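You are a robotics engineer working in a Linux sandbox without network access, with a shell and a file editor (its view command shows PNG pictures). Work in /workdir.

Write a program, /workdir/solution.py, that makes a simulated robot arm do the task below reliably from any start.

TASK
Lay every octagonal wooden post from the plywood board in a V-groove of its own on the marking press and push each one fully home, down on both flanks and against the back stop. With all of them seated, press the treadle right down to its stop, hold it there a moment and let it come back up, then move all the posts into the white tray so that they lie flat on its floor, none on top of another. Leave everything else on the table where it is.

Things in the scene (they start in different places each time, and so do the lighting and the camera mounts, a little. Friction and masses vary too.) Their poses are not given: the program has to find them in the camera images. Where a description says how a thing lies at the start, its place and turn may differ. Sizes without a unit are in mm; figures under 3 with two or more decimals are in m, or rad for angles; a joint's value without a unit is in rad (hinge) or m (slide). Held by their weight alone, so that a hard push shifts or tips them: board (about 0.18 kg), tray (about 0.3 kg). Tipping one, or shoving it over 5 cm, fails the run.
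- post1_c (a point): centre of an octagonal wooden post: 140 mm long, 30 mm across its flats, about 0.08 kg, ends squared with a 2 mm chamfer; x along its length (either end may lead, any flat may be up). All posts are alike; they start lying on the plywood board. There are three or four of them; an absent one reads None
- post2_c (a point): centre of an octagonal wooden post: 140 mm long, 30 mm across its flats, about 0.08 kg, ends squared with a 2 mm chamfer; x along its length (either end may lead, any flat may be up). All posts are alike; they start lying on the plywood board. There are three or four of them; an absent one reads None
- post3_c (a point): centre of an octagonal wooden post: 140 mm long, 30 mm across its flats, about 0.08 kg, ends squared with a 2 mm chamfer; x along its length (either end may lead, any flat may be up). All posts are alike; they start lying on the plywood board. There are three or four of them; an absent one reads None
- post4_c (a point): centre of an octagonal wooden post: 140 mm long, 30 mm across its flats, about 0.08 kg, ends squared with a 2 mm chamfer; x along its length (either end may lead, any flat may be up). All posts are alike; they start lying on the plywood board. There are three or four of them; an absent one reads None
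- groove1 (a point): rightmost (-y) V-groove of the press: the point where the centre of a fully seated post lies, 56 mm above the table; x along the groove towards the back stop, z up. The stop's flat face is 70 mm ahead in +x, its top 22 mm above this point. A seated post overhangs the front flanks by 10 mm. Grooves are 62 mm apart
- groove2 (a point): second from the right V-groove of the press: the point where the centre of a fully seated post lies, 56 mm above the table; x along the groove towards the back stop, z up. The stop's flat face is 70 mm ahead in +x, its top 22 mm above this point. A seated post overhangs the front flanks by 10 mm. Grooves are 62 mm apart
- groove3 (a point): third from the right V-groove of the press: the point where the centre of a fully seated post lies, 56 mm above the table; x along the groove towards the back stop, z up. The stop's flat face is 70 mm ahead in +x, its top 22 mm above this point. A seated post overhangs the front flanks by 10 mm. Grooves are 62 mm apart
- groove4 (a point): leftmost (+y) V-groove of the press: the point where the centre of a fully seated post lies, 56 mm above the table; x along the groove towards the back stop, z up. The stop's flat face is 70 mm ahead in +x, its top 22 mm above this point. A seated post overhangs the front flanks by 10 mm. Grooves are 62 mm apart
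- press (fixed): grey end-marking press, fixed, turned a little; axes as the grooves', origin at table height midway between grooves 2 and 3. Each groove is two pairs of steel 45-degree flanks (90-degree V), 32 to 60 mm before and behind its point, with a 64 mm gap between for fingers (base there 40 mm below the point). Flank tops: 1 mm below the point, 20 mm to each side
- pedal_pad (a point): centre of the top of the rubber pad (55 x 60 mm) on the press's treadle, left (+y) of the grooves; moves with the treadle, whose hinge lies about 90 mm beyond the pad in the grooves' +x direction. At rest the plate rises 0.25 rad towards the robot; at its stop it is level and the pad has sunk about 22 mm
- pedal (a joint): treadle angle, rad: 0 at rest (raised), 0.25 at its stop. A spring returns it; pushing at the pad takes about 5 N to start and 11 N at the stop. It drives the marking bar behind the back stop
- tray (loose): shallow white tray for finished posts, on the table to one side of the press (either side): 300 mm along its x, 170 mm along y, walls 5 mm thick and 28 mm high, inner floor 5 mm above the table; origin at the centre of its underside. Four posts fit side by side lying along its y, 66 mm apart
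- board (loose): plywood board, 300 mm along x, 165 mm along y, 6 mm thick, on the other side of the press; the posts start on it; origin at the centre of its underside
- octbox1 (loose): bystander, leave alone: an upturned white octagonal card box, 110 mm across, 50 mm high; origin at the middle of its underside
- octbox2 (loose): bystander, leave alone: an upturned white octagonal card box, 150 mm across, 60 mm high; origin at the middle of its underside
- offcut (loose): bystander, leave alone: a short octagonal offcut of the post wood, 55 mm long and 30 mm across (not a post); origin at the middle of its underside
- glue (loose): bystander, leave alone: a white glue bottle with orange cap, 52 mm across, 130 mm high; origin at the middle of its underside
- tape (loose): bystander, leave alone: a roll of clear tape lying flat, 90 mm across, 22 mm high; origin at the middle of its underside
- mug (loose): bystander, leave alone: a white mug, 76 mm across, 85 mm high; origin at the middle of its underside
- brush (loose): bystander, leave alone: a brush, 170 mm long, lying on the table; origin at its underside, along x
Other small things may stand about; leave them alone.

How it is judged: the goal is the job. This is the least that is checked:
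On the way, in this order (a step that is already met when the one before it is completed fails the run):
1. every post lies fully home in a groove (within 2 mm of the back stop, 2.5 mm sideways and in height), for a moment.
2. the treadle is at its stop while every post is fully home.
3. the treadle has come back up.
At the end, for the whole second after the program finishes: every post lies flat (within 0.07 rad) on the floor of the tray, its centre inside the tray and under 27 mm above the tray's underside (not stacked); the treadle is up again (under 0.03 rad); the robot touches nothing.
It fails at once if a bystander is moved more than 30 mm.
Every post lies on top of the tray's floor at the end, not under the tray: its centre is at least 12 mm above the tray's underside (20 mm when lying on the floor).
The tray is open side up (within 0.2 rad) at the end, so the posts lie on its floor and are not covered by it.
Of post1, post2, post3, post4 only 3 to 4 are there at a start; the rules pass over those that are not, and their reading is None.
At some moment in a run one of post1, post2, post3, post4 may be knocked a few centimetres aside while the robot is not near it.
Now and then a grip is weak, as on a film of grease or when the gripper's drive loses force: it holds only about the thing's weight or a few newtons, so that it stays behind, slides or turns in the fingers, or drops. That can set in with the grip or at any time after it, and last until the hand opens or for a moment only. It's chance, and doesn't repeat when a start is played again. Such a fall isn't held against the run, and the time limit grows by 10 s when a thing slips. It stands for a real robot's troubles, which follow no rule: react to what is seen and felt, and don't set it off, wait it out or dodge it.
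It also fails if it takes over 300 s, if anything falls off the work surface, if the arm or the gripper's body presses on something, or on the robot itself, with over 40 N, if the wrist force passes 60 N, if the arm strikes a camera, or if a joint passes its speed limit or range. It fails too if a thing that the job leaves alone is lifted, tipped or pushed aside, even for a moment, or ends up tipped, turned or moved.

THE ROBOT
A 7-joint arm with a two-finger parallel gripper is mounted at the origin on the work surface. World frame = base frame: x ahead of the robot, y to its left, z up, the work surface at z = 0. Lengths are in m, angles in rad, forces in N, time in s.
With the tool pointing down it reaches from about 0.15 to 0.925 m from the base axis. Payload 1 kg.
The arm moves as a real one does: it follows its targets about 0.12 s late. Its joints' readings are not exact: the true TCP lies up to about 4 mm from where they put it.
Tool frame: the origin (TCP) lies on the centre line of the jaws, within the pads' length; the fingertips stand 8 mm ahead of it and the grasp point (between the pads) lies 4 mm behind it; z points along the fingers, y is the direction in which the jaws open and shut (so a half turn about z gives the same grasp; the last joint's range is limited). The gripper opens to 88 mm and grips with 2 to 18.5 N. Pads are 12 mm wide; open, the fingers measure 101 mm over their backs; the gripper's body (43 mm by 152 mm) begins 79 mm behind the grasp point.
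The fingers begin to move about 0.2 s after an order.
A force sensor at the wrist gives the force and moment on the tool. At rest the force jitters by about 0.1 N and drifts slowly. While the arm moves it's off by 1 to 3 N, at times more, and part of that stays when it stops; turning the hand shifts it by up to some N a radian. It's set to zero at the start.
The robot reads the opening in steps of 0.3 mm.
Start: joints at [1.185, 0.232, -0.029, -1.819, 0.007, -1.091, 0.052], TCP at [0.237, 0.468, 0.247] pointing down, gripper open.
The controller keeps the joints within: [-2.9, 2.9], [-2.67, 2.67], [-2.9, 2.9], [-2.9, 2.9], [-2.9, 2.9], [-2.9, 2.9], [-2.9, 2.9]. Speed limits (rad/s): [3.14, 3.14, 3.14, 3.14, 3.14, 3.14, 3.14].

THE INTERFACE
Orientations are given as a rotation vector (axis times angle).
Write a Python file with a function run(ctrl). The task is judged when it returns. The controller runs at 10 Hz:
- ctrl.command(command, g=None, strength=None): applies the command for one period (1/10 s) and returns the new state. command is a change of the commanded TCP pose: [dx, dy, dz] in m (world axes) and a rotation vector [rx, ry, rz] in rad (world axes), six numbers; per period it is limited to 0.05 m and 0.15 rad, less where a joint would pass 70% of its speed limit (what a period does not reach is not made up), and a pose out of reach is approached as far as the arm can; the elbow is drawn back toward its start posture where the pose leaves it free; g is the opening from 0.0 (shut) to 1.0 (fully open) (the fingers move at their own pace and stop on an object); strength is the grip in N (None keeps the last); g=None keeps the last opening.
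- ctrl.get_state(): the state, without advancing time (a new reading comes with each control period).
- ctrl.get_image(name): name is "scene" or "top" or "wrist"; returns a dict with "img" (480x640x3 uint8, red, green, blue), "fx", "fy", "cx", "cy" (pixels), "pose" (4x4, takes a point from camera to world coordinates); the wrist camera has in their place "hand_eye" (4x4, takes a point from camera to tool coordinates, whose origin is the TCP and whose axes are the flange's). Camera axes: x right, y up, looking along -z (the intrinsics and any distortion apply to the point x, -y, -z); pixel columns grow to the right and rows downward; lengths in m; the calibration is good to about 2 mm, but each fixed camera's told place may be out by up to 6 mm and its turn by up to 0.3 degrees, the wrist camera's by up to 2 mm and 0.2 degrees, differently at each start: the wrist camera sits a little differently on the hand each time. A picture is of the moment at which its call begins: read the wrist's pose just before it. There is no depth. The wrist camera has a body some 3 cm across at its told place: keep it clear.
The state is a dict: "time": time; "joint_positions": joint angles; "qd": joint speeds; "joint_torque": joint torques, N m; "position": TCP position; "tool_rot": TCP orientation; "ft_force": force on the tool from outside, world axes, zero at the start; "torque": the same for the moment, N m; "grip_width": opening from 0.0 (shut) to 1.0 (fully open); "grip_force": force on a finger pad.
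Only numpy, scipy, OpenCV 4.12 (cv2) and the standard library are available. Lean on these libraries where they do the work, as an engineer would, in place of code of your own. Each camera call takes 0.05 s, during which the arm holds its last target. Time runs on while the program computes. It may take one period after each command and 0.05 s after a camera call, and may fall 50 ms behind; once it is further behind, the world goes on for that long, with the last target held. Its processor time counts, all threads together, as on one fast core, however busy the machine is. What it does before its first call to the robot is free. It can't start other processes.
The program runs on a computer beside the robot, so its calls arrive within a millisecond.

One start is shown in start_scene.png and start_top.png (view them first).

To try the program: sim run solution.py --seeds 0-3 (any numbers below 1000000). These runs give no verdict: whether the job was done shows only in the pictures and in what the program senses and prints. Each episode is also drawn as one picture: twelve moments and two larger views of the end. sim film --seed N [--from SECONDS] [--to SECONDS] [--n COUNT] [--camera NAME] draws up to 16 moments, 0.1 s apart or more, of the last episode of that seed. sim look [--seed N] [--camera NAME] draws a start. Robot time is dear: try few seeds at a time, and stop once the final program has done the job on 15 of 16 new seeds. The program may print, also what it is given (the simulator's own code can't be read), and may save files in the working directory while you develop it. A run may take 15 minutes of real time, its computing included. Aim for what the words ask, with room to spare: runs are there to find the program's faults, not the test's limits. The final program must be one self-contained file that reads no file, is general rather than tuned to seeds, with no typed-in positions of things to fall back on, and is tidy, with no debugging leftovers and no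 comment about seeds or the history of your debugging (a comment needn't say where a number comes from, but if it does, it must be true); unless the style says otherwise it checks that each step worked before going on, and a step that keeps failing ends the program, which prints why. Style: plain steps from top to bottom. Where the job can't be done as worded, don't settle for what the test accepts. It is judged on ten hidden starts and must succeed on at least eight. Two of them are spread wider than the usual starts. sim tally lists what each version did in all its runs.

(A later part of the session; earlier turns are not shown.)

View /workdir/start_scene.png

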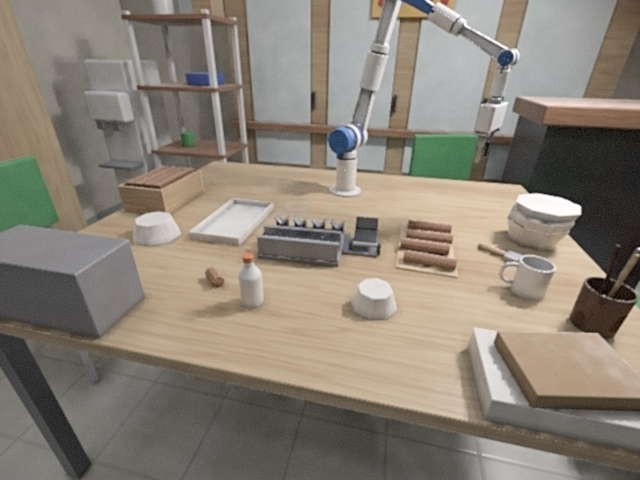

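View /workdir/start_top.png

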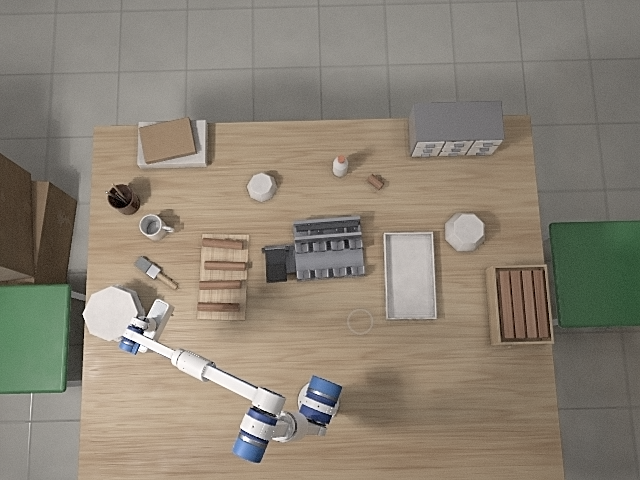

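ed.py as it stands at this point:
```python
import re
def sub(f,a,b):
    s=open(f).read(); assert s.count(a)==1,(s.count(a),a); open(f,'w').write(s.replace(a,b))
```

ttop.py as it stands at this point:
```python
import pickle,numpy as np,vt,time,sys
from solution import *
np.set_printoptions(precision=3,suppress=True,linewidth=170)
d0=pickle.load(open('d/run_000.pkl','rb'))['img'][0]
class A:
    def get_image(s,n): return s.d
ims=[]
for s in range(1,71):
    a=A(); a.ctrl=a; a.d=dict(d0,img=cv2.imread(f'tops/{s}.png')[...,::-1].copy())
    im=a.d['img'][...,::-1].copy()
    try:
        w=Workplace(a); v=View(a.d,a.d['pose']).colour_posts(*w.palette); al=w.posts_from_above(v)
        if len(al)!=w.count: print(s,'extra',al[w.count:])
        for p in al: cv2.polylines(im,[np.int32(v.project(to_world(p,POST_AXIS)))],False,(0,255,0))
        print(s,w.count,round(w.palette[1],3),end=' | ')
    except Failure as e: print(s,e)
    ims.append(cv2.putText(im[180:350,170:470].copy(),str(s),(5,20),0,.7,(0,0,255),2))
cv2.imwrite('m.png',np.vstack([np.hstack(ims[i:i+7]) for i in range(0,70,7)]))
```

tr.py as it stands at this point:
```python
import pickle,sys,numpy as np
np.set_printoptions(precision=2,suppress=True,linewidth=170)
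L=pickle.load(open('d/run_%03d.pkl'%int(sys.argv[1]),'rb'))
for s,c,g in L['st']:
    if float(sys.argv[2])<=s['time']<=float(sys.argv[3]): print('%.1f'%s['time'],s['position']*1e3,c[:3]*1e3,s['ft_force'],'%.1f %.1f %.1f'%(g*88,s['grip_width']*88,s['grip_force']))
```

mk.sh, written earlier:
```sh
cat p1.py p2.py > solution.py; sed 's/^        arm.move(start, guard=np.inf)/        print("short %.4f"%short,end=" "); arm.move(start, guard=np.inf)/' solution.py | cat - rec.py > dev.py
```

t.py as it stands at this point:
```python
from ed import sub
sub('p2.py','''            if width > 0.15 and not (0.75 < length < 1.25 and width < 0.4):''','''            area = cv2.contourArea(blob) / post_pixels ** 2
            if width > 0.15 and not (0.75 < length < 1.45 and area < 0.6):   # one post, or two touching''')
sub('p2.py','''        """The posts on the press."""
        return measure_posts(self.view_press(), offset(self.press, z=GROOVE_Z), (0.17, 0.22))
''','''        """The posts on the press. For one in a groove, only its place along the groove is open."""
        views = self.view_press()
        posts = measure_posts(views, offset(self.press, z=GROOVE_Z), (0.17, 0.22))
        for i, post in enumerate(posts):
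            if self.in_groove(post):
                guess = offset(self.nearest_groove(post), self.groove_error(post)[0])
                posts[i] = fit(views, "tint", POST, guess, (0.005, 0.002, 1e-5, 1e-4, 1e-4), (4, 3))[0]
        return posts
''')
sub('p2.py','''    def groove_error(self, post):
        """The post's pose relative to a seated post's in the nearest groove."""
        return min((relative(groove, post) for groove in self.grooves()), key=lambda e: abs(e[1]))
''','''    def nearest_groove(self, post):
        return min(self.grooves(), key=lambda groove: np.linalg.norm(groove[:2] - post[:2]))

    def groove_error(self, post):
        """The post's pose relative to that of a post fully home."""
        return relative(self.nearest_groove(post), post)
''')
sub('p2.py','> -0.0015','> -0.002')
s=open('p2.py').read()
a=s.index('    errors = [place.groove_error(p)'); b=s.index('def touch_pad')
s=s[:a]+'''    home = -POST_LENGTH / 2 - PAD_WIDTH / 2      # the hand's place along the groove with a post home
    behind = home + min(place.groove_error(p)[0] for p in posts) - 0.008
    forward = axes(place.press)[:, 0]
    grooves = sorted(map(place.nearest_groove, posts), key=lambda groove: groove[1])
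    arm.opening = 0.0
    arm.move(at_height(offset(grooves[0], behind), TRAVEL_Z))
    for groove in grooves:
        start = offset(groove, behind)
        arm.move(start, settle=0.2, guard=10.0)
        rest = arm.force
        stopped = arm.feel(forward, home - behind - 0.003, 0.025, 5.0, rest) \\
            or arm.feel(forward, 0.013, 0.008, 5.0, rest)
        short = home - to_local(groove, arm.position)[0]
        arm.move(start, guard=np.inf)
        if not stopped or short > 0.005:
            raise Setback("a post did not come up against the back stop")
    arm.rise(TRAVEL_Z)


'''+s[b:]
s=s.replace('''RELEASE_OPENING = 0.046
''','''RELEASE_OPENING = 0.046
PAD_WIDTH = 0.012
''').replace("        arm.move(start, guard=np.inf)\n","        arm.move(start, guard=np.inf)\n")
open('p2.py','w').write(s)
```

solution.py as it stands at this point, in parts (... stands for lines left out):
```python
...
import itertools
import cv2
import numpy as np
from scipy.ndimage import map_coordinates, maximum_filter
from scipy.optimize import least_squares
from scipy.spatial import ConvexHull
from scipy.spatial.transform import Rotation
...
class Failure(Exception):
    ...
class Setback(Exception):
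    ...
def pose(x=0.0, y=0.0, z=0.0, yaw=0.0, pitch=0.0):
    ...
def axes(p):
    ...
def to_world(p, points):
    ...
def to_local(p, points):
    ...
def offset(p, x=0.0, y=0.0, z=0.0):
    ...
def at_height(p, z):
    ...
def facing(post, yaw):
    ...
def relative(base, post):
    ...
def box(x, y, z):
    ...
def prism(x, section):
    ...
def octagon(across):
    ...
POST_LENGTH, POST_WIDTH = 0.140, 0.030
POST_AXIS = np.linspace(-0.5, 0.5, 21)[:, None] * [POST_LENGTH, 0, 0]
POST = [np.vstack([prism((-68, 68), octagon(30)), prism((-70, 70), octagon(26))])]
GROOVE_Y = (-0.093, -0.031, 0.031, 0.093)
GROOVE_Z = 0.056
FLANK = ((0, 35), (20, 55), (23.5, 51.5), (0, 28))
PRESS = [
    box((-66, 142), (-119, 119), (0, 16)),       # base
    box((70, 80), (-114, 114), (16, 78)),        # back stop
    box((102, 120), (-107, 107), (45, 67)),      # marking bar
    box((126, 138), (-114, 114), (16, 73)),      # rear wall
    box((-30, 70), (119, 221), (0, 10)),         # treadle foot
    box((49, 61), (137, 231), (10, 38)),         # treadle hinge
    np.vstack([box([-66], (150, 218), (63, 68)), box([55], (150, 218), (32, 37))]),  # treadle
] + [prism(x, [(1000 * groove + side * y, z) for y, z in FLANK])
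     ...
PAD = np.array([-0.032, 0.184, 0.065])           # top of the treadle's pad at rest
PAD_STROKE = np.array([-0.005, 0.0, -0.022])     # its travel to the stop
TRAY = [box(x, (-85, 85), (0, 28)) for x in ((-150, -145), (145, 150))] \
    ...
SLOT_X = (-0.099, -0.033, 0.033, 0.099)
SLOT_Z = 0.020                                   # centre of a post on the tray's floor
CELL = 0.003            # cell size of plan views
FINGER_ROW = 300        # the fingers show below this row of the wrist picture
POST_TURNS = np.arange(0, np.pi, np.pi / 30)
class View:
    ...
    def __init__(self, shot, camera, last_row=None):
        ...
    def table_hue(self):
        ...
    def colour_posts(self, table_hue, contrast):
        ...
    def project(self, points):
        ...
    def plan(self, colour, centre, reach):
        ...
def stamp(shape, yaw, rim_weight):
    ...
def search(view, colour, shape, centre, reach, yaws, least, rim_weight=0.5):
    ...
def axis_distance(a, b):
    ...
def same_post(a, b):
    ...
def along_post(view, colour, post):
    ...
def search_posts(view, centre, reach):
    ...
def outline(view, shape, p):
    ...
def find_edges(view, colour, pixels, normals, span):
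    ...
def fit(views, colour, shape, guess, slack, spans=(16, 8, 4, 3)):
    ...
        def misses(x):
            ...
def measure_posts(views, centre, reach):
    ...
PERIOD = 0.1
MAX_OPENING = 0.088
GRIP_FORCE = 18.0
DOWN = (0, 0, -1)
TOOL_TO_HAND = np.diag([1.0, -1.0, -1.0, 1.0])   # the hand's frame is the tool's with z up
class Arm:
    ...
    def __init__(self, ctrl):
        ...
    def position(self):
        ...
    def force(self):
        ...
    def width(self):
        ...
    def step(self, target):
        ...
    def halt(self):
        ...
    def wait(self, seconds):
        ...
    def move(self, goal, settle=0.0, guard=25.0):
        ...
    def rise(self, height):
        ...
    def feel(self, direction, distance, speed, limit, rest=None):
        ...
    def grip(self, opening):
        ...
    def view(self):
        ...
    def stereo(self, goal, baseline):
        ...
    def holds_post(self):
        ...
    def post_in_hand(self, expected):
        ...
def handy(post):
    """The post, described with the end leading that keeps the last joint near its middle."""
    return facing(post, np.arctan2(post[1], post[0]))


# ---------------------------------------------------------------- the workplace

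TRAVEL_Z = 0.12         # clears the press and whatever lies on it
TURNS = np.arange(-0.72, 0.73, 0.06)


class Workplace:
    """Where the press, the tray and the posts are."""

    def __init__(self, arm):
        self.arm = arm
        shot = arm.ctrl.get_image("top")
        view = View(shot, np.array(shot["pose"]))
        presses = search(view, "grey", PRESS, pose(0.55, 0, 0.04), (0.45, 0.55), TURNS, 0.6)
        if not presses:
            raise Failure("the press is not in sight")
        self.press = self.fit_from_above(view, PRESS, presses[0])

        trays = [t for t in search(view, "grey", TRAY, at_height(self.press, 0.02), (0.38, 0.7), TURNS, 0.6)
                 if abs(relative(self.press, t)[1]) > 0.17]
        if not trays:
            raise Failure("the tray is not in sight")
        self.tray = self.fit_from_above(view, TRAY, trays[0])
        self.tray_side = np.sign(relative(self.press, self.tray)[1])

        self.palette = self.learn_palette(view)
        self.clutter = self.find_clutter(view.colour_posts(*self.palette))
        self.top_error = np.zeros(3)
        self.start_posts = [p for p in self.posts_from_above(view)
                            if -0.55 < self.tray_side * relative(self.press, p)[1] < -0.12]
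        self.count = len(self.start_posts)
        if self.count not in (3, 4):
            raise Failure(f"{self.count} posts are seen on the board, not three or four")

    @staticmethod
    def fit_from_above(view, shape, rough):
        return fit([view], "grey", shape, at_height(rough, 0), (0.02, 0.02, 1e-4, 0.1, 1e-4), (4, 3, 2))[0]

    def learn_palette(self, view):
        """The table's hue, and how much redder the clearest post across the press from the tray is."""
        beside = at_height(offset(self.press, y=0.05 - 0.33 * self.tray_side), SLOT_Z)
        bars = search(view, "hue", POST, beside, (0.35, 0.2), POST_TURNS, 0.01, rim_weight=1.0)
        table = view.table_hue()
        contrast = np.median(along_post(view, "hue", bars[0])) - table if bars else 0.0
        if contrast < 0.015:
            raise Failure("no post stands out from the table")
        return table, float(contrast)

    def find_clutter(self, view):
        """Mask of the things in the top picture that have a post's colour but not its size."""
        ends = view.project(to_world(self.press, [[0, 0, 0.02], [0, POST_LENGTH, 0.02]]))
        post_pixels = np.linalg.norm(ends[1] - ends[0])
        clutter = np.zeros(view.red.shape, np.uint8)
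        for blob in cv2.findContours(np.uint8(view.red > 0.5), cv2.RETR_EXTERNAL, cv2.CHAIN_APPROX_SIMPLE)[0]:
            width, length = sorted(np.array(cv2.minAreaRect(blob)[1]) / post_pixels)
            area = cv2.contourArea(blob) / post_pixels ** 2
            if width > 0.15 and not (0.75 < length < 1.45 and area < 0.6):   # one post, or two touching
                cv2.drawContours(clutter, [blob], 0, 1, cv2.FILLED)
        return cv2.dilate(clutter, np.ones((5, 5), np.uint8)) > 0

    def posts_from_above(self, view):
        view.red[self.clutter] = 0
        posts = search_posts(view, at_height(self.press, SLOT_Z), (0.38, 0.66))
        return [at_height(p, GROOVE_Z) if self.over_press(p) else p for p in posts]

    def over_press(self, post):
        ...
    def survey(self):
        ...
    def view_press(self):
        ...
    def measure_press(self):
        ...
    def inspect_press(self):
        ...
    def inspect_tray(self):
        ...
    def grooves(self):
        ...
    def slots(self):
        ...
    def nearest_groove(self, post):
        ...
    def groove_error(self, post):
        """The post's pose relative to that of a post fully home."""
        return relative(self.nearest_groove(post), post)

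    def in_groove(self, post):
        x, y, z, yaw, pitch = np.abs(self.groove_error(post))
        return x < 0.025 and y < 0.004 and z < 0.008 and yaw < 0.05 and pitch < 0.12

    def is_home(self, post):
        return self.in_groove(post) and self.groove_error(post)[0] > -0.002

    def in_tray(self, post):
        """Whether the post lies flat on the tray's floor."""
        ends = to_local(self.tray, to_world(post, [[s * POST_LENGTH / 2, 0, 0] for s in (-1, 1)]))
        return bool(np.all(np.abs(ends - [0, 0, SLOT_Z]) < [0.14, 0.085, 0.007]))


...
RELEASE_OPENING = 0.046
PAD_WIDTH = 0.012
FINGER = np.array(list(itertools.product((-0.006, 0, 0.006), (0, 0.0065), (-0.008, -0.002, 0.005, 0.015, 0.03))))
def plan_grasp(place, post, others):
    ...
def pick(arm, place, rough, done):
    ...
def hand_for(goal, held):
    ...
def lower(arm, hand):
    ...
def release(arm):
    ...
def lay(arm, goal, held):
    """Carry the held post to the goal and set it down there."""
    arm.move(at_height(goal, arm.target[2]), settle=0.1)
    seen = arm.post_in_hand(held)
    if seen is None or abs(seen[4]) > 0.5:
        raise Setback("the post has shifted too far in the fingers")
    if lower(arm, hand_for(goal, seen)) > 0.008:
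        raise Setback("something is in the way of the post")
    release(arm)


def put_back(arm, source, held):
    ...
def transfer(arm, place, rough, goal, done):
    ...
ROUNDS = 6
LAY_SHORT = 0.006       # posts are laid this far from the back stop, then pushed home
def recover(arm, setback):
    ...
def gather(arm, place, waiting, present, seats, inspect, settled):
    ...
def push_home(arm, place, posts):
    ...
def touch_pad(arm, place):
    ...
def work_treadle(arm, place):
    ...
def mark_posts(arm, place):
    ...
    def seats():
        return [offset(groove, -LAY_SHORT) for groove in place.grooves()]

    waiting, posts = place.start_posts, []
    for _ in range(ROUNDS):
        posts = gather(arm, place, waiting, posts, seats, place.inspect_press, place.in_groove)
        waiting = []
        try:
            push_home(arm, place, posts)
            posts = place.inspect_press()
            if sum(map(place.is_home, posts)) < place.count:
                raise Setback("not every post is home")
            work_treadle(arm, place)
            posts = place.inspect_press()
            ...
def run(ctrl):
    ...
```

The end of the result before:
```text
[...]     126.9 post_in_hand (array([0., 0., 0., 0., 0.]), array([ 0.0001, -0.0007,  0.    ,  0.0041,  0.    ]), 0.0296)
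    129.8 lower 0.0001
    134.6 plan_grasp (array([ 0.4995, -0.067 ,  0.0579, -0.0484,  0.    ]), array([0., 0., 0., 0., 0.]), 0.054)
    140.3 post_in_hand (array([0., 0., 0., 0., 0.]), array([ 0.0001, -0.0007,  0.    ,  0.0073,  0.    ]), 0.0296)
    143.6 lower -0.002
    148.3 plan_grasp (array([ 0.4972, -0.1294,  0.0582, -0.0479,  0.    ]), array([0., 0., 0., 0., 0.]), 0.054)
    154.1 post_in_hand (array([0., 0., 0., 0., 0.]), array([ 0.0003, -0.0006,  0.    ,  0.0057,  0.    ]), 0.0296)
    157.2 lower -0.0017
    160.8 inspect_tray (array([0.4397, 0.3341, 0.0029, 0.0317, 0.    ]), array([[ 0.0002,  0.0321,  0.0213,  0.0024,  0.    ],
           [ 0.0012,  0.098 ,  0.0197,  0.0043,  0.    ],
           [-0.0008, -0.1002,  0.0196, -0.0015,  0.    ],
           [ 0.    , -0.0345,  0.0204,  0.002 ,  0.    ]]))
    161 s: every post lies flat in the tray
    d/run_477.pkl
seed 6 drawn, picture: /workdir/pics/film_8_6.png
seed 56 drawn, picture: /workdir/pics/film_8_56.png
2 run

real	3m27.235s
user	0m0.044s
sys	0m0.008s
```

```bash
cd /workdir; cat > t.py <<'E'
from ed import sub
s=open('p2.py').read()
a=s.index('        self.palette = self.learn_palette(view)'); b=s.index('        self.count = len(')
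s=s[:a]+'''        board_area = at_height(offset(self.press, y=0.05 - 0.33 * self.tray_side), SLOT_Z)
        self.palette = self.learn_palette(view, board_area)
        self.clutter = self.find_clutter(view.colour_posts(*self.palette), board_area)
        self.top_error = np.zeros(3)
        self.start_posts = [p for p in self.posts_from_above(view)
                            if np.all(np.abs(relative(board_area, p)[:2]) < BOARD_REACH)]
'''+s[b:]
a=s.index('    def learn_palette('); b=s.index('    def posts_from_above')
s=s[:a]+'''    @staticmethod
    def learn_palette(view, board_area):
        """The table's hue, and how much redder the clearest post on the board is."""
        bars = search(view, "hue", POST, board_area, BOARD_REACH, POST_TURNS, 0.01, rim_weight=1.0)
        table = view.table_hue()
        contrast = np.median(along_post(view, "hue", bars[0])) - table if bars else 0.0
        if contrast < 0.015:
            raise Failure("no post stands out from the table")
        return table, float(contrast)

    @staticmethod
    def find_clutter(view, board_area):
        """Mask of the things in the top picture that have a post's colour but not its size or place."""
        corners = np.array([[1, 1, 0], [1, -1, 0], [-1, -1, 0], [-1, 1, 0]]) * [*BOARD_REACH, 0]
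        border = np.float32(view.project(to_world(board_area, corners)))
        post_pixels = np.linalg.norm(np.subtract(*view.project(to_world(board_area, POST_AXIS[[0, -1]]))))
        clutter = np.zeros(view.red.shape, np.uint8)
        for blob in cv2.findContours(np.uint8(view.red > 0.5), cv2.RETR_EXTERNAL, cv2.CHAIN_APPROX_SIMPLE)[0]:
            middle, size, _ = cv2.minAreaRect(blob)
            width, length = sorted(np.array(size) / post_pixels)
            post_sized = 0.75 < length < 1.45 and cv2.contourArea(blob) < 0.6 * post_pixels ** 2  # two may touch
            if width > 0.15 and not (post_sized and cv2.pointPolygonTest(border, middle, False) > 0):
                cv2.drawContours(clutter, [blob], 0, 1, cv2.FILLED)
        return cv2.dilate(clutter, np.ones((5, 5), np.uint8)) > 0

'''+s[b:]
s=s.replace('''TURNS = np.arange(-0.72, 0.73, 0.06)
''','''TURNS = np.arange(-0.72, 0.73, 0.06)
BOARD_REACH = (0.35, 0.19)   # half size of the area searched for the board's posts
''')
open('p2.py','w').write(s)
sub('p2.py','''    def is_home(self, post):
        return self.in_groove(post) and self.groove_error(post)[0] > -0.002
''','''    def all_home(self, posts):
        """Whether every post is seen at the back stop, and level with the others."""
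        gaps = [-self.groove_error(p)[0] for p in posts if self.in_groove(p)]
        return len(gaps) >= self.count and max(gaps) < 0.003 and np.ptp(gaps) < 0.0015
''')
s=open('p2.py').read().replace('sum(map(place.is_home, posts)) < place.count','not place.all_home(posts)').replace('[0.14, 0.085, 0.007]','[0.14, 0.085, 0.010]').replace('seen)) > 0.008','seen)) > 0.011').replace('short > 0.005','short > 0.006'); open('p2.py','w').write(s)
E
python3 t.py; sh mk.sh; python3 ttop.py | tr '|' '\n' | grep -vE '^ *[0-9]+ [34] 0'
cat > drop.py <<'E'

# ---- development: let go of the post part-way through chosen carries
DROPS=%s
_lay=lay; _n=[0]
def lay(arm,goal,held):
    _n[0]+=1
    if _n[0] in DROPS:
        f=DROPS[_n[0]]; a=arm.target; b=at_height(goal,a[2]); n=int(max(np.linalg.norm((b-a)[:3])/.28,abs(b[3]-a[3])/.85,1)*10)
        for ph in np.linspace(0,np.pi,n+1)[1:]:
            u=(1-np.cos(ph))/2
            if u>=f and arm.opening==0: arm.opening=.04; print(now(),'DROP',u)
            arm.step(a+(b-a)*u)
        arm.opening=.04; arm.wait(1)
    _lay(arm,goal,held)
E
mkdrop(){ python3 -c "print(open('dev.py').read()+open('drop.py').read()%'$1')" > devdrop.py; }; mkdrop "{1:.5,3:.6,5:.7,8:.3,10:.55}"; time sim run devdrop.py --seeds 13,20 | grep -v -e post_in_hand -e ' lower '
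```

```text
 
seed 13: ran (77.28 s, 1.52 s of it while the program computed)
  peaks (forces smoothed over 0.04 s; joint_speed as a share of its limit): {'wrist_N': 3.44, 'joint_speed': 0.29}
  printed:
    4.2 measure_press (array([ 0.5133, -0.0807,  0.0039, -0.083 ,  0.    ]), array([ 0.0101, -0.0026,  0.    ]))
    found the press, the tray and 3 posts
    7.6 plan_grasp (array([0.3989, 0.304 , 0.0255, 1.4491, 0.    ]), array([0., 0., 0., 0., 0.]), 0.054)
    12.5 DROP 0.5868240888334652
    13 s: the post slipped from the fingers; looking again
    16.0 inspect_press []
    18.1 survey [[ 0.4693 -0.0417  0.056   3.0369  0.    ]
     [ 0.5053  0.2793  0.02    0.5236  0.    ]
     [ 0.3283  0.3093  0.02    1.5708  0.    ]]
    21.3 plan_grasp (array([ 0.466 , -0.0473,  0.0589, -0.0829,  0.    ]), array([0., 0., 0., 0., 0.]), 0.054)
    24 s: the fingers did not close on a post; looking again
    27.6 inspect_press []
    29.6 survey [[ 0.4693 -0.0417  0.056   3.0369  0.    ]
     [ 0.5023  0.2793  0.02    0.5236  0.    ]
     [ 0.3283  0.3093  0.02    1.5708  0.    ]]
    32.8 plan_grasp (array([ 0.466 , -0.0473,  0.0589, -0.0831,  0.    ]), array([0., 0., 0., 0., 0.]), 0.054)
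    36 s: the fingers did not close on a post; looking again
    39.1 inspect_press []
    41.2 survey [[ 0.4693 -0.0417  0.056   3.0369  0.    ]
     [ 0.5053  0.2793  0.02    0.5236  0.    ]
     [ 0.3283  0.3123  0.02    1.4661  0.    ]]
    44.4 plan_grasp (array([ 0.466 , -0.0473,  0.0591, -0.0827,  0.    ]), array([0., 0., 0., 0., 0.]), 0.054)
    47 s: the fingers did not close on a post; looking again
    50.7 inspect_press []
    52.7 survey [[ 0.4693 -0.0417  0.056   3.0369  0.    ]
     [ 0.5053  0.2793  0.02    0.5236  0.    ]
     [ 0.3283  0.3093  0.02    1.5708  0.    ]]
    55.9 plan_grasp (array([ 0.466 , -0.0473,  0.0589, -0.0832,  0.    ]), array([0., 0., 0., 0., 0.]), 0.054)
    59 s: the fingers did not close on a post; looking again
    62.2 inspect_press []
    64.3 survey [[ 0.4693 -0.0417  0.056   3.0369  0.    ]
     [ 0.3403  0.3753  0.02    1.4661  0.    ]
     [ 0.5053  0.2793  0.02    0.5236  0.    ]]
    67.5 plan_grasp (array([ 0.466 , -0.0473,  0.0589, -0.0827,  0.    ]), array([0., 0., 0., 0., 0.]), 0.054)
    70 s: the fingers did not close on a post; looking again
    73.8 inspect_press []
    75.8 survey [[ 0.4693 -0.0417  0.056   3.0369  0.    ]
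     [ 0.3403  0.3753  0.02    1.4661  0.    ]
     [ 0.5053  0.2793  0.02    0.5236  0.    ]]
    76 s: giving up: the posts could not all be brought into place
    d/run_762.pkl
seed 20: ran (206.12 s, 2.62 s of it while the program computed)
  peaks (forces smoothed over 0.04 s; joint_speed as a share of its limit): {'wrist_N': 26.53, 'joint_speed': 0.46}
  printed:
    4.0 measure_press (array([ 0.4763, -0.0492,  0.0022, -0.0024,  0.    ]), array([-0.0002, -0.0124,  0.    ]))
    found the press, the tray and 3 posts
    7.2 plan_grasp (array([ 0.3152, -0.3492,  0.0242, -1.4611,  0.    ]), array([0., 0., 0., 0., 0.]), 0.054)
    11.9 DROP 0.5461341797316509
    12 s: the post slipped from the fingers; looking again
    15.5 inspect_press []
    17.6 survey [[ 0.3243 -0.0972  0.02    2.618   0.    ]
     [ 0.3813 -0.3402  0.02    1.5708  0.    ]
     [ 0.4593 -0.3312  0.02    1.6755  0.    ]]
    20.9 plan_grasp (array([ 0.3265, -0.0982,  0.0172, -0.5132,  0.    ]), array([0., 0., 0., 0., 0.]), 0.054)
    33.3 plan_grasp (array([ 0.3851, -0.3393,  0.024 , -1.5296,  0.    ]), array([0., 0., 0., 0., 0.]), 0.054)
    38.0 DROP 0.6368314950360414
    38 s: the post slipped from the fingers; looking again
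    41.5 inspect_press [[-0.0131 -0.0168  0.0001 -1.0627  0.3687]
     [-0.0035 -0.0002 -0.      0.      0.    ]]
    43.6 survey [[ 0.4743  0.0438  0.056   0.      0.    ]
     [ 0.4653 -0.1002  0.056   2.0944  0.    ]
     [ 0.4593 -0.3312  0.02    1.6755  0.    ]]
    47.6 plan_grasp (array([ 0.4636, -0.0972,  0.0582, -1.0644,  0.3594]), array([ 0.0045, -0.0082, -0.0035,  0.    ,  0.    ]), 0.036)
    60.0 plan_grasp (array([ 0.4629, -0.3296,  0.0245, -1.4829,  0.    ]), array([0., 0., 0., 0., 0.]), 0.054)
    64.8 DROP 0.7228691778882691
    65 s: the post slipped from the fingers; looking again
    68.4 inspect_press [[-0.003   0.      0.      0.      0.    ]
     [-0.0022  0.0165  0.0079 -0.3417  0.0879]
     [-0.0035 -0.0003 -0.      0.      0.    ]]
    70.6 plan_grasp (array([ 0.4757, -0.1259,  0.0684, -0.3443,  0.0809]), array([0., 0., 0., 0., 0.]), 0.054)
    81.1 inspect_press [[-0.0057 -0.0005  0.     -0.      0.    ]
     [-0.003  -0.      0.      0.      0.    ]
     [-0.0035 -0.0003 -0.      0.      0.    ]]
    short -0.0011 short -0.0003 short 0.0006 93.3 inspect_press [[-0.0009 -0.0006  0.     -0.      0.    ]
     [-0.0009 -0.0001  0.      0.      0.    ]
     [-0.0006 -0.0003 -0.      0.      0.    ]]
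    96.9 touch_pad 0.0725
    104.8 touch_pad 0.0725
    107.9 inspect_press [[-0.0008 -0.0006  0.     -0.      0.    ]
     [-0.0007 -0.0003 -0.      0.      0.    ]
     [-0.0007 -0.      0.      0.      0.    ]]
    108 s: treadle worked with every post home
    111.2 inspect_tray (array([ 0.4327,  0.3239,  0.0015, -0.0378,  0.    ]), array([], dtype=float64))
    114.5 plan_grasp (array([0.4754, 0.0432, 0.0595, 0.0006, 0.    ]), array([0., 0., 0., 0., 0.]), 0.054)
    127.8 plan_grasp (array([ 0.4763, -0.0191,  0.0598, -0.0007,  0.    ]), array([0., 0., 0., 0., 0.]), 0.054)
    132.0 DROP 0.32898992833716556
    132 s: the post slipped from the fingers; looking again
    135.7 inspect_tray (array([ 0.4327,  0.3239,  0.0015, -0.0379,  0.    ]), array([[ 0.0046,  0.0984,  0.0201, -0.0029,  0.    ]]))
    137.4 survey [[ 0.4803 -0.0822  0.056   0.      0.    ]
     [ 0.4983  0.0798  0.056   0.8378  0.    ]
     [ 0.3303  0.3318  0.02    1.5708  0.    ]]
    141.0 plan_grasp (array([ 0.4768, -0.0813,  0.059 , -0.0038,  0.    ]), array([0., 0., 0., 0., 0.]), 0.054)
    153.7 plan_grasp (array([ 0.4969,  0.0789,  0.0494,  0.8803, -0.253 ]), array([0., 0., 0., 0., 0.]), 0.04)
    156 s: the fingers are blocked on the way down; looking again
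    159.5 inspect_tray (array([ 0.4327,  0.3238,  0.0015, -0.0381,  0.    ]), array([[ 0.0048,  0.0984,  0.0202, -0.0004,  0.    ],
           [ 0.0031,  0.032 ,  0.023 ,  0.0002,  0.    ]]))
    161.2 survey [[0.3303 0.3318 0.02   1.5708 0.    ]
     [0.4983 0.0798 0.056  0.8378 0.    ]
     [0.3963 0.3288 0.02   1.5708 0.    ]]
    164.5 plan_grasp (array([ 0.4969,  0.0788,  0.0495,  0.8798, -0.2521]), array([0., 0., 0., 0., 0.]), 0.036)
    167 s: the fingers are blocked on the way down; looking again
    170.3 inspect_tray (array([ 0.4327,  0.3238,  0.0015, -0.038 ,  0.    ]), array([[ 0.0047,  0.0984,  0.0203, -0.0014,  0.    ],
           [ 0.0031,  0.032 ,  0.0228, -0.    ,  0.    ]]))
    172.1 survey [[0.3303 0.3318 0.02   1.5708 0.    ]
     [0.4983 0.0798 0.056  0.8378 0.    ]
     [0.3963 0.3288 0.02   1.5708 0.    ]]
    175.3 plan_grasp (array([ 0.4969,  0.0789,  0.0494,  0.88  , -0.2529]), array([0., 0., 0., 0., 0.]), 0.04)
    178 s: the fingers are blocked on the way down; looking again
    181.2 inspect_tray (array([ 0.4327,  0.3238,  0.0015, -0.0381,  0.    ]), array([[ 0.0047,  0.0985,  0.0202, -0.0004,  0.    ],
           [ 0.0032,  0.032 ,  0.0229,  0.0008,  0.    ]]))
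    182.9 survey [[0.3303 0.3318 0.02   1.5708 0.    ]
     [0.4983 0.0798 0.056  0.8378 0.    ]
     [0.3963 0.3288 0.02   1.5708 0.    ]]
    186.2 plan_grasp (array([ 0.4968,  0.0788,  0.0494,  0.8803, -0.2534]), array([0., 0., 0., 0., 0.]), 0.036)
    188 s: the fingers are blocked on the way down; looking again
    191.9 inspect_tray (array([ 0.4327,  0.3239,  0.0015, -0.038 ,  0.0001]), array([[0.0047, 0.0984, 0.0202, 0.0001, 0.    ],
           [0.0032, 0.032 , 0.0232, 0.0003, 0.    ]]))
    193.7 survey [[0.3303 0.3318 0.02   1.5708 0.    ]
     [0.4983 0.0798 0.056  0.8378 0.    ]
     [0.3963 0.3288 0.02   1.5708 0.    ]]
    197.0 plan_grasp (array([ 0.4969,  0.0788,  0.0495,  0.8802, -0.2546]), array([0., 0., 0., 0., 0.]), 0.036)
    199 s: the fingers are blocked on the way down; looking again
    202.8 inspect_tray (array([ 0.4327,  0.3238,  0.0015, -0.0382,  0.0001]), array([[ 0.0047,  0.0985,  0.0202, -0.0005,  0.    ],
           [ 0.0032,  0.032 ,  0.0232,  0.0006,  0.    ]]))
    204.6 survey [[0.3303 0.3318 0.02   1.5708 0.    ]
     [0.4983 0.0798 0.056  0.8378 0.    ]
     [0.3963 0.3288 0.02   1.5708 0.    ]]
    205 s: giving up: the posts could not all be brought into place
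    d/run_950.pkl
seed 13 drawn, picture: /workdir/pics/film_10_13.png
seed 20 drawn, picture: /workdir/pics/film_10_20.png
2 run

real	4m4.313s
user	0m0.038s
sys	0m0.004s
```

```bash
cd /workdir; cat > sh.py <<'E'
import pickle,sys,numpy as np,vt
from solution import *
np.set_printoptions(precision=4,suppress=True,linewidth=150)
rows=[]
for a in sys.argv[1:]:
    r,t=a.split(':'); L=pickle.load(open('d/run_%03d.pkl'%int(r),'rb')); ev=[e for e in L['ev'] if abs(e[0]-float(t))<.06]; n=ev[0][2]
    for e in ev: print(a,e[4],e[5],e[6][0],round(e[6][1],2))
    ims=[]
    for d in L['img'][n-2:n]:
        im=cv2.resize(d['img'][:330,:,::-1],None,fx=1.5,fy=1.5,interpolation=cv2.INTER_CUBIC); v=View(d,vt.pose(d))
        for e in ev:
            if e[4]=='post' and e[6][1]>.4:
                for u in v.project(to_world(e[6][0],outline(v,POST,e[6][0])[0])): cv2.circle(im,tuple(np.int32(((u+.5)*1.5-.5)*16)),12,(0,255,0),-1,cv2.LINE_AA,4)
        ims.append(im)
    rows.append(np.hstack(ims))
cv2.imwrite('m.png',np.vstack(rows))
E
python3 sh.py 762:16 762:21.3 950:153.7 950:47.6; python3 tr.py 762 23 24.3;python3 tr.py 950 155 156.3
```

View /workdir/m.png

```text
23.0 [466.17 -47.3   80.35] [ 0.  0. -3.] [ 0.4   0.65 -0.08] 54.0 53.9 0.0
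23.1 [466.15 -47.3   77.32] [ 0.  0. -3.] [ 0.92  0.67 -0.06] 54.0 53.9 0.0
23.2 [466.14 -47.31  74.31] [ 0.  0. -3.] [-0.04  0.36 -0.23] 54.0 53.9 0.0
23.3 [466.13 -47.31  71.31] [ 0.  0. -3.] [ 0.77  0.38 -0.39] 54.0 53.9 0.0
23.4 [466.13 -47.32  68.31] [ 0.  0. -3.] [ 0.7   0.19 -0.23] 54.0 53.9 0.0
23.5 [466.13 -47.32  65.31] [ 0.  0. -3.] [0.46 0.4  0.25] 54.0 53.9 0.0
23.6 [466.13 -47.32  62.3 ] [ 0.  0. -3.] [ 0.57  0.35 -0.01] 54.0 53.9 0.0
23.7 [465.96 -47.31  59.68] [0. 0. 0.] [ 0.68  0.36 -0.25] 54.0 53.9 0.0
23.8 [465.93 -47.31  58.91] [0. 0. 0.] [ 0.58  0.57 -0.32] 54.0 53.9 0.0
23.9 [465.88 -47.32  58.87] [0. 0. 0.] [ 0.38  0.32 -0.01] 0.0 53.9 0.0
24.0 [465.74 -47.3   58.85] [0. 0. 0.] [ 0.6   0.35 -0.13] 0.0 53.9 0.0
24.1 [465.68 -46.2   58.71] [0. 0. 0.] [ 0.57  2.7  -0.07] 0.0 43.9 12.9
24.2 [465.68 -46.17  58.7 ] [0. 0. 0.] [0.89 2.62 0.41] 0.0 43.9 13.0
155.0 [491.82  72.66  81.  ] [ 0.48  0.58 -2.9 ] [ 0.07 -0.01 -0.13] 40.0 39.9 0.0
155.1 [492.46  73.08  79.08] [ 0.48  0.58 -2.9 ] [ 0.2  -0.3   0.29] 40.0 39.9 0.0
155.2 [492.79  73.66  76.16] [ 0.48  0.58 -2.9 ] [ 0.16 -0.29 -0.17] 40.0 39.9 0.0
155.3 [493.17  74.22  73.13] [ 0.48  0.58 -2.9 ] [ 0.05 -0.64 -0.19] 40.0 39.9 0.0
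155.4 [493.62  74.8   70.16] [ 0.48  0.58 -2.9 ] [-0.18 -0.26  0.21] 40.0 39.9 0.0
155.5 [494.08  75.37  67.23] [ 0.48  0.58 -2.9 ] [-0.02 -0.31 -0.12] 40.0 39.9 0.0
155.6 [494.56  75.94  64.32] [ 0.48  0.58 -2.9 ] [ 0.24 -0.06  0.2 ] 40.0 39.9 0.0
155.7 [495.01  76.43  61.77] [ 0.48  0.58 -2.9 ] [-5.34 -1.59 14.14] 40.0 39.9 6.9
155.8 [495.12  76.43  61.57] [-0.46 -0.75  3.65] [-10.64  -1.54  23.66] 40.0 39.9 11.3
155.9 [495.05  76.37  61.88] [0. 0. 0.] [-5.41 -0.82 11.4 ] 46.0 39.9 5.4
156.0 [495.04  76.38  61.9 ] [0. 0. 0.] [-5.05 -0.96 10.87] 46.0 39.9 5.1
156.1 [493.21  77.83  61.81] [0. 0. 0.] [-9.91  1.08 17.27] 46.0 44.9 7.9
156.2 [492.87  78.09  61.84] [0. 0. 0.] [-9.34  1.04 16.34] 46.0 45.9 7.5
Traceback (most recent call last):
  File "/workdir/sh.py", line 6, in <module>
    r,t=a.split(':'); L=pickle.load(open('d/run_%03d.pkl'%int(r),'rb')); ev=[e for e in L['ev'] if abs(e[0]-float(t))<.06]; n=ev[0][2]
                                                                                                                              ~~^^^
IndexError: list index out of range
```

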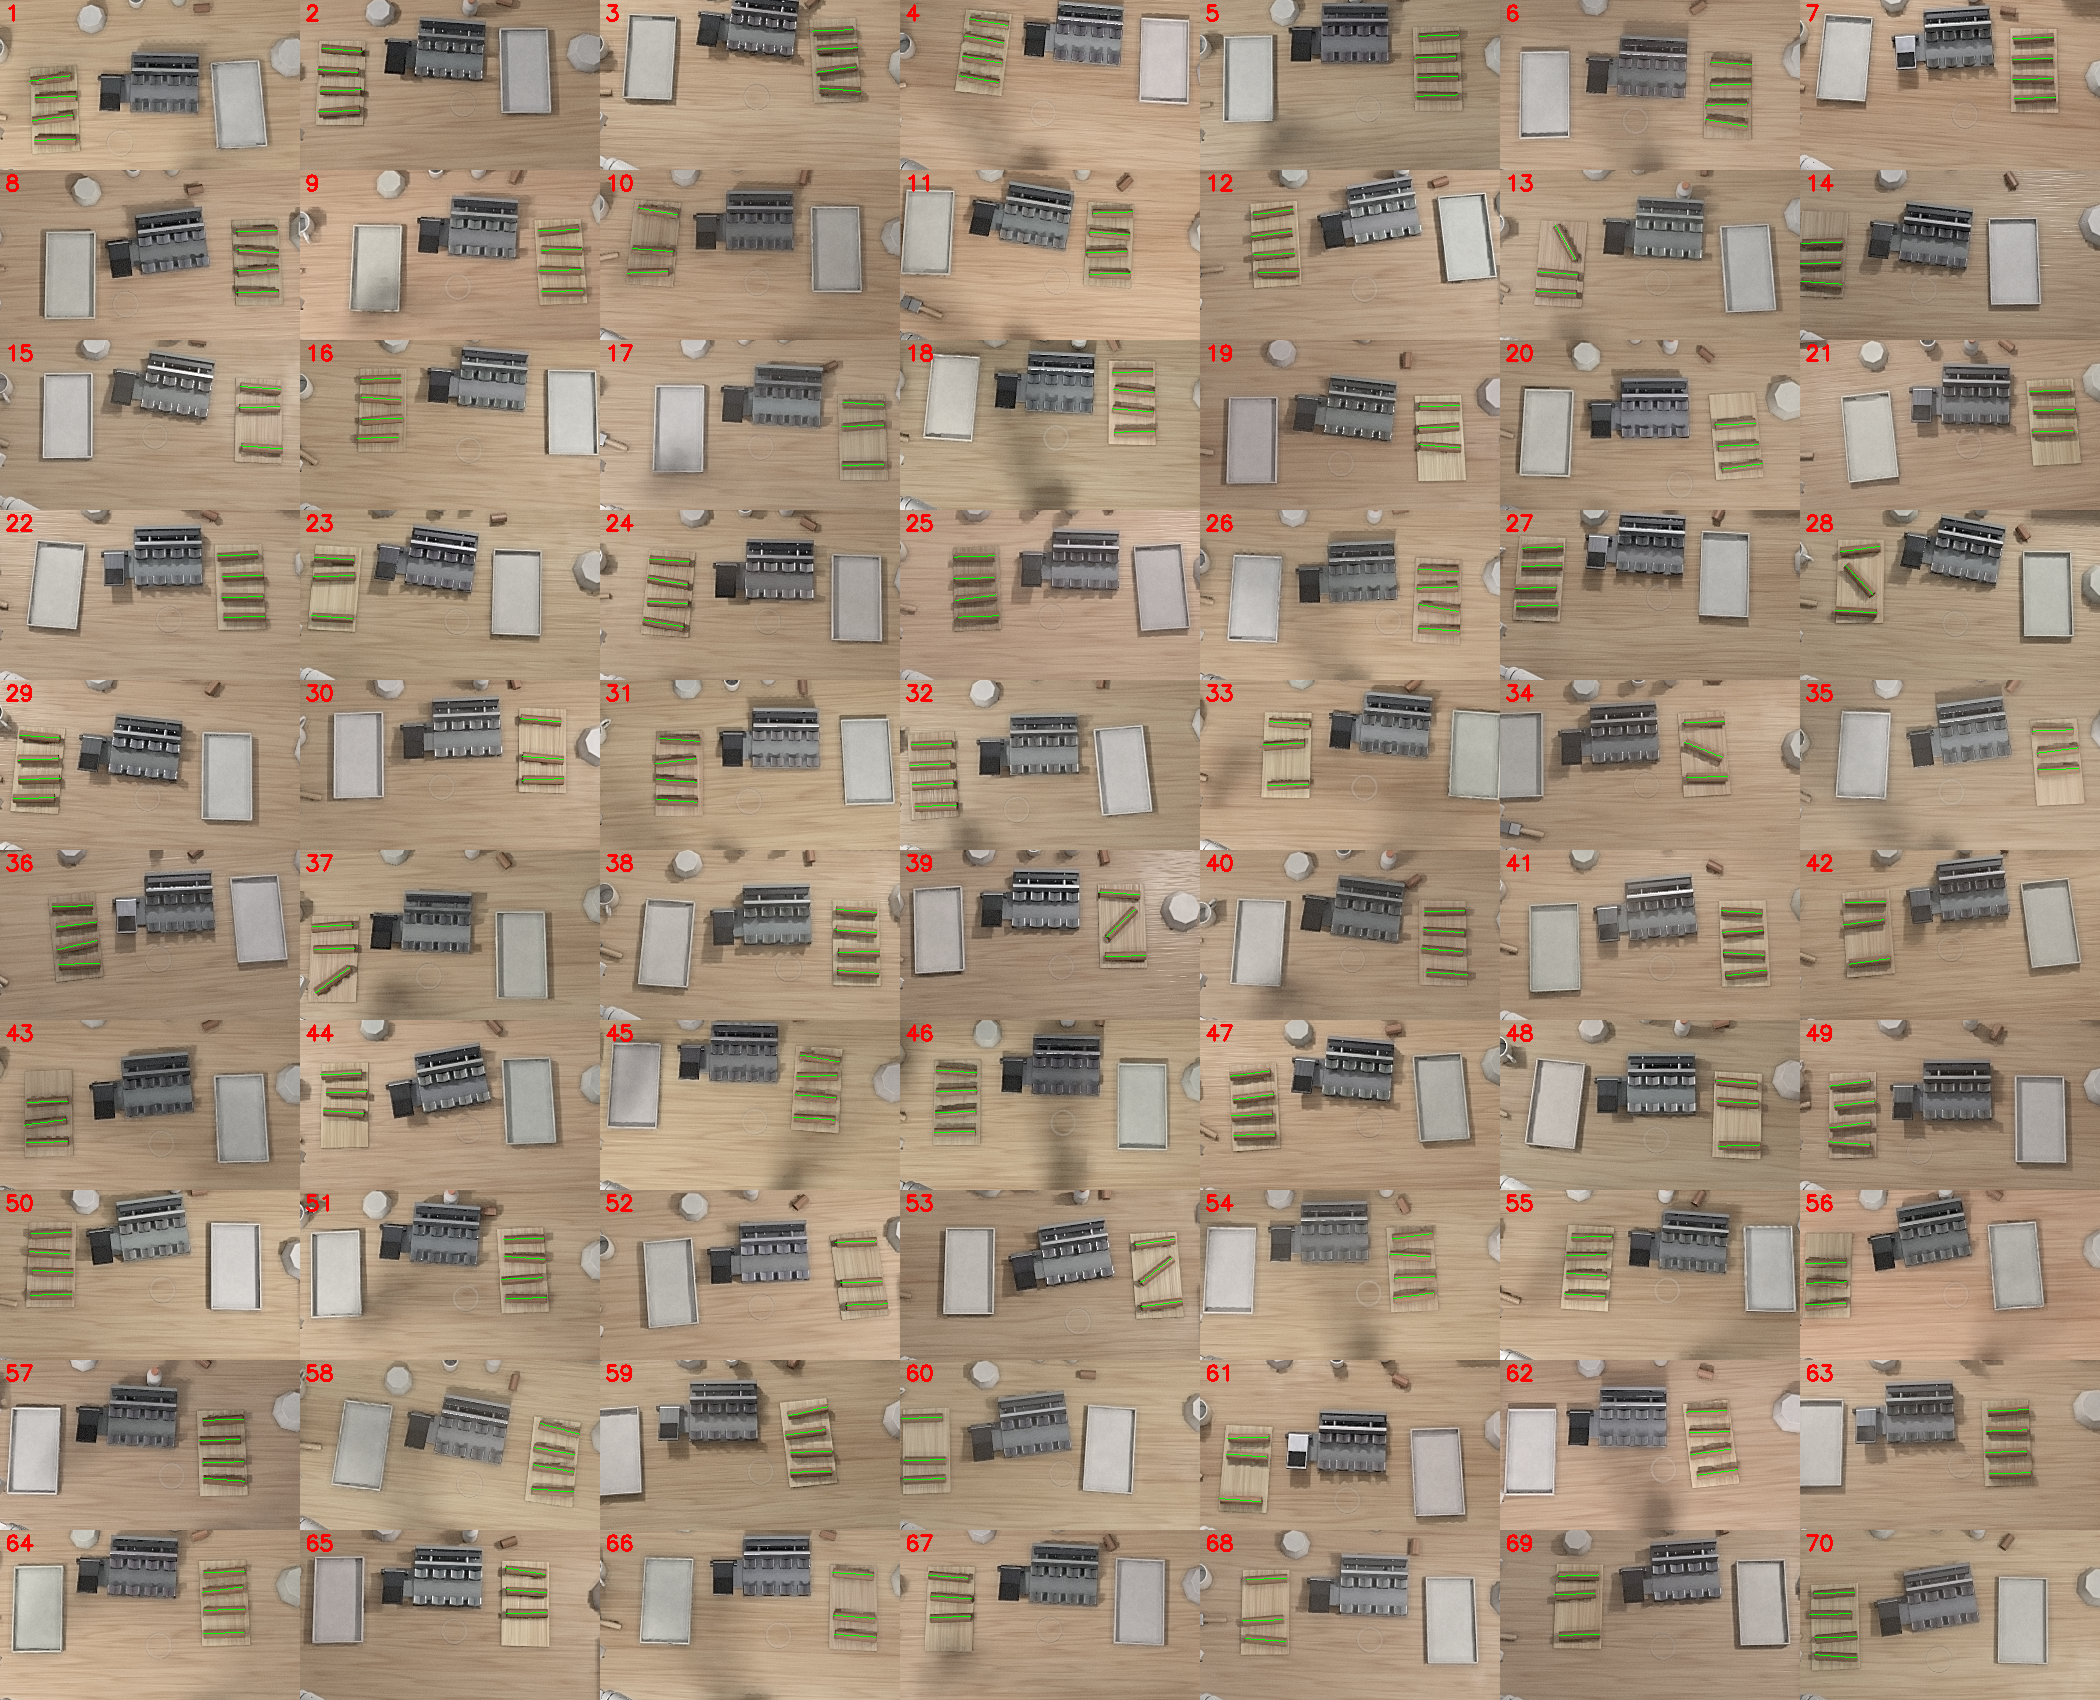

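```bash
cd /workdir; python3 sh.py 762:21.3 950:153.7 950:47.6
```

View /workdir/m.png

```text
762:21.3 post [ 0.4653 -0.0457  0.056   3.0369  0.    ] [ 0.466  -0.0473  0.0589  3.0587 -0.    ] 0.97
950:153.7 post [0.4973 0.0788 0.056  0.8378 0.    ] [ 0.4969  0.0789  0.0494  0.8803 -0.253 ] 0.95
950:47.6 post [ 0.4621 -0.0919  0.0583  1.9897  0.    ] [ 0.4636 -0.0972  0.0582  2.0772 -0.3594] 0.97
```

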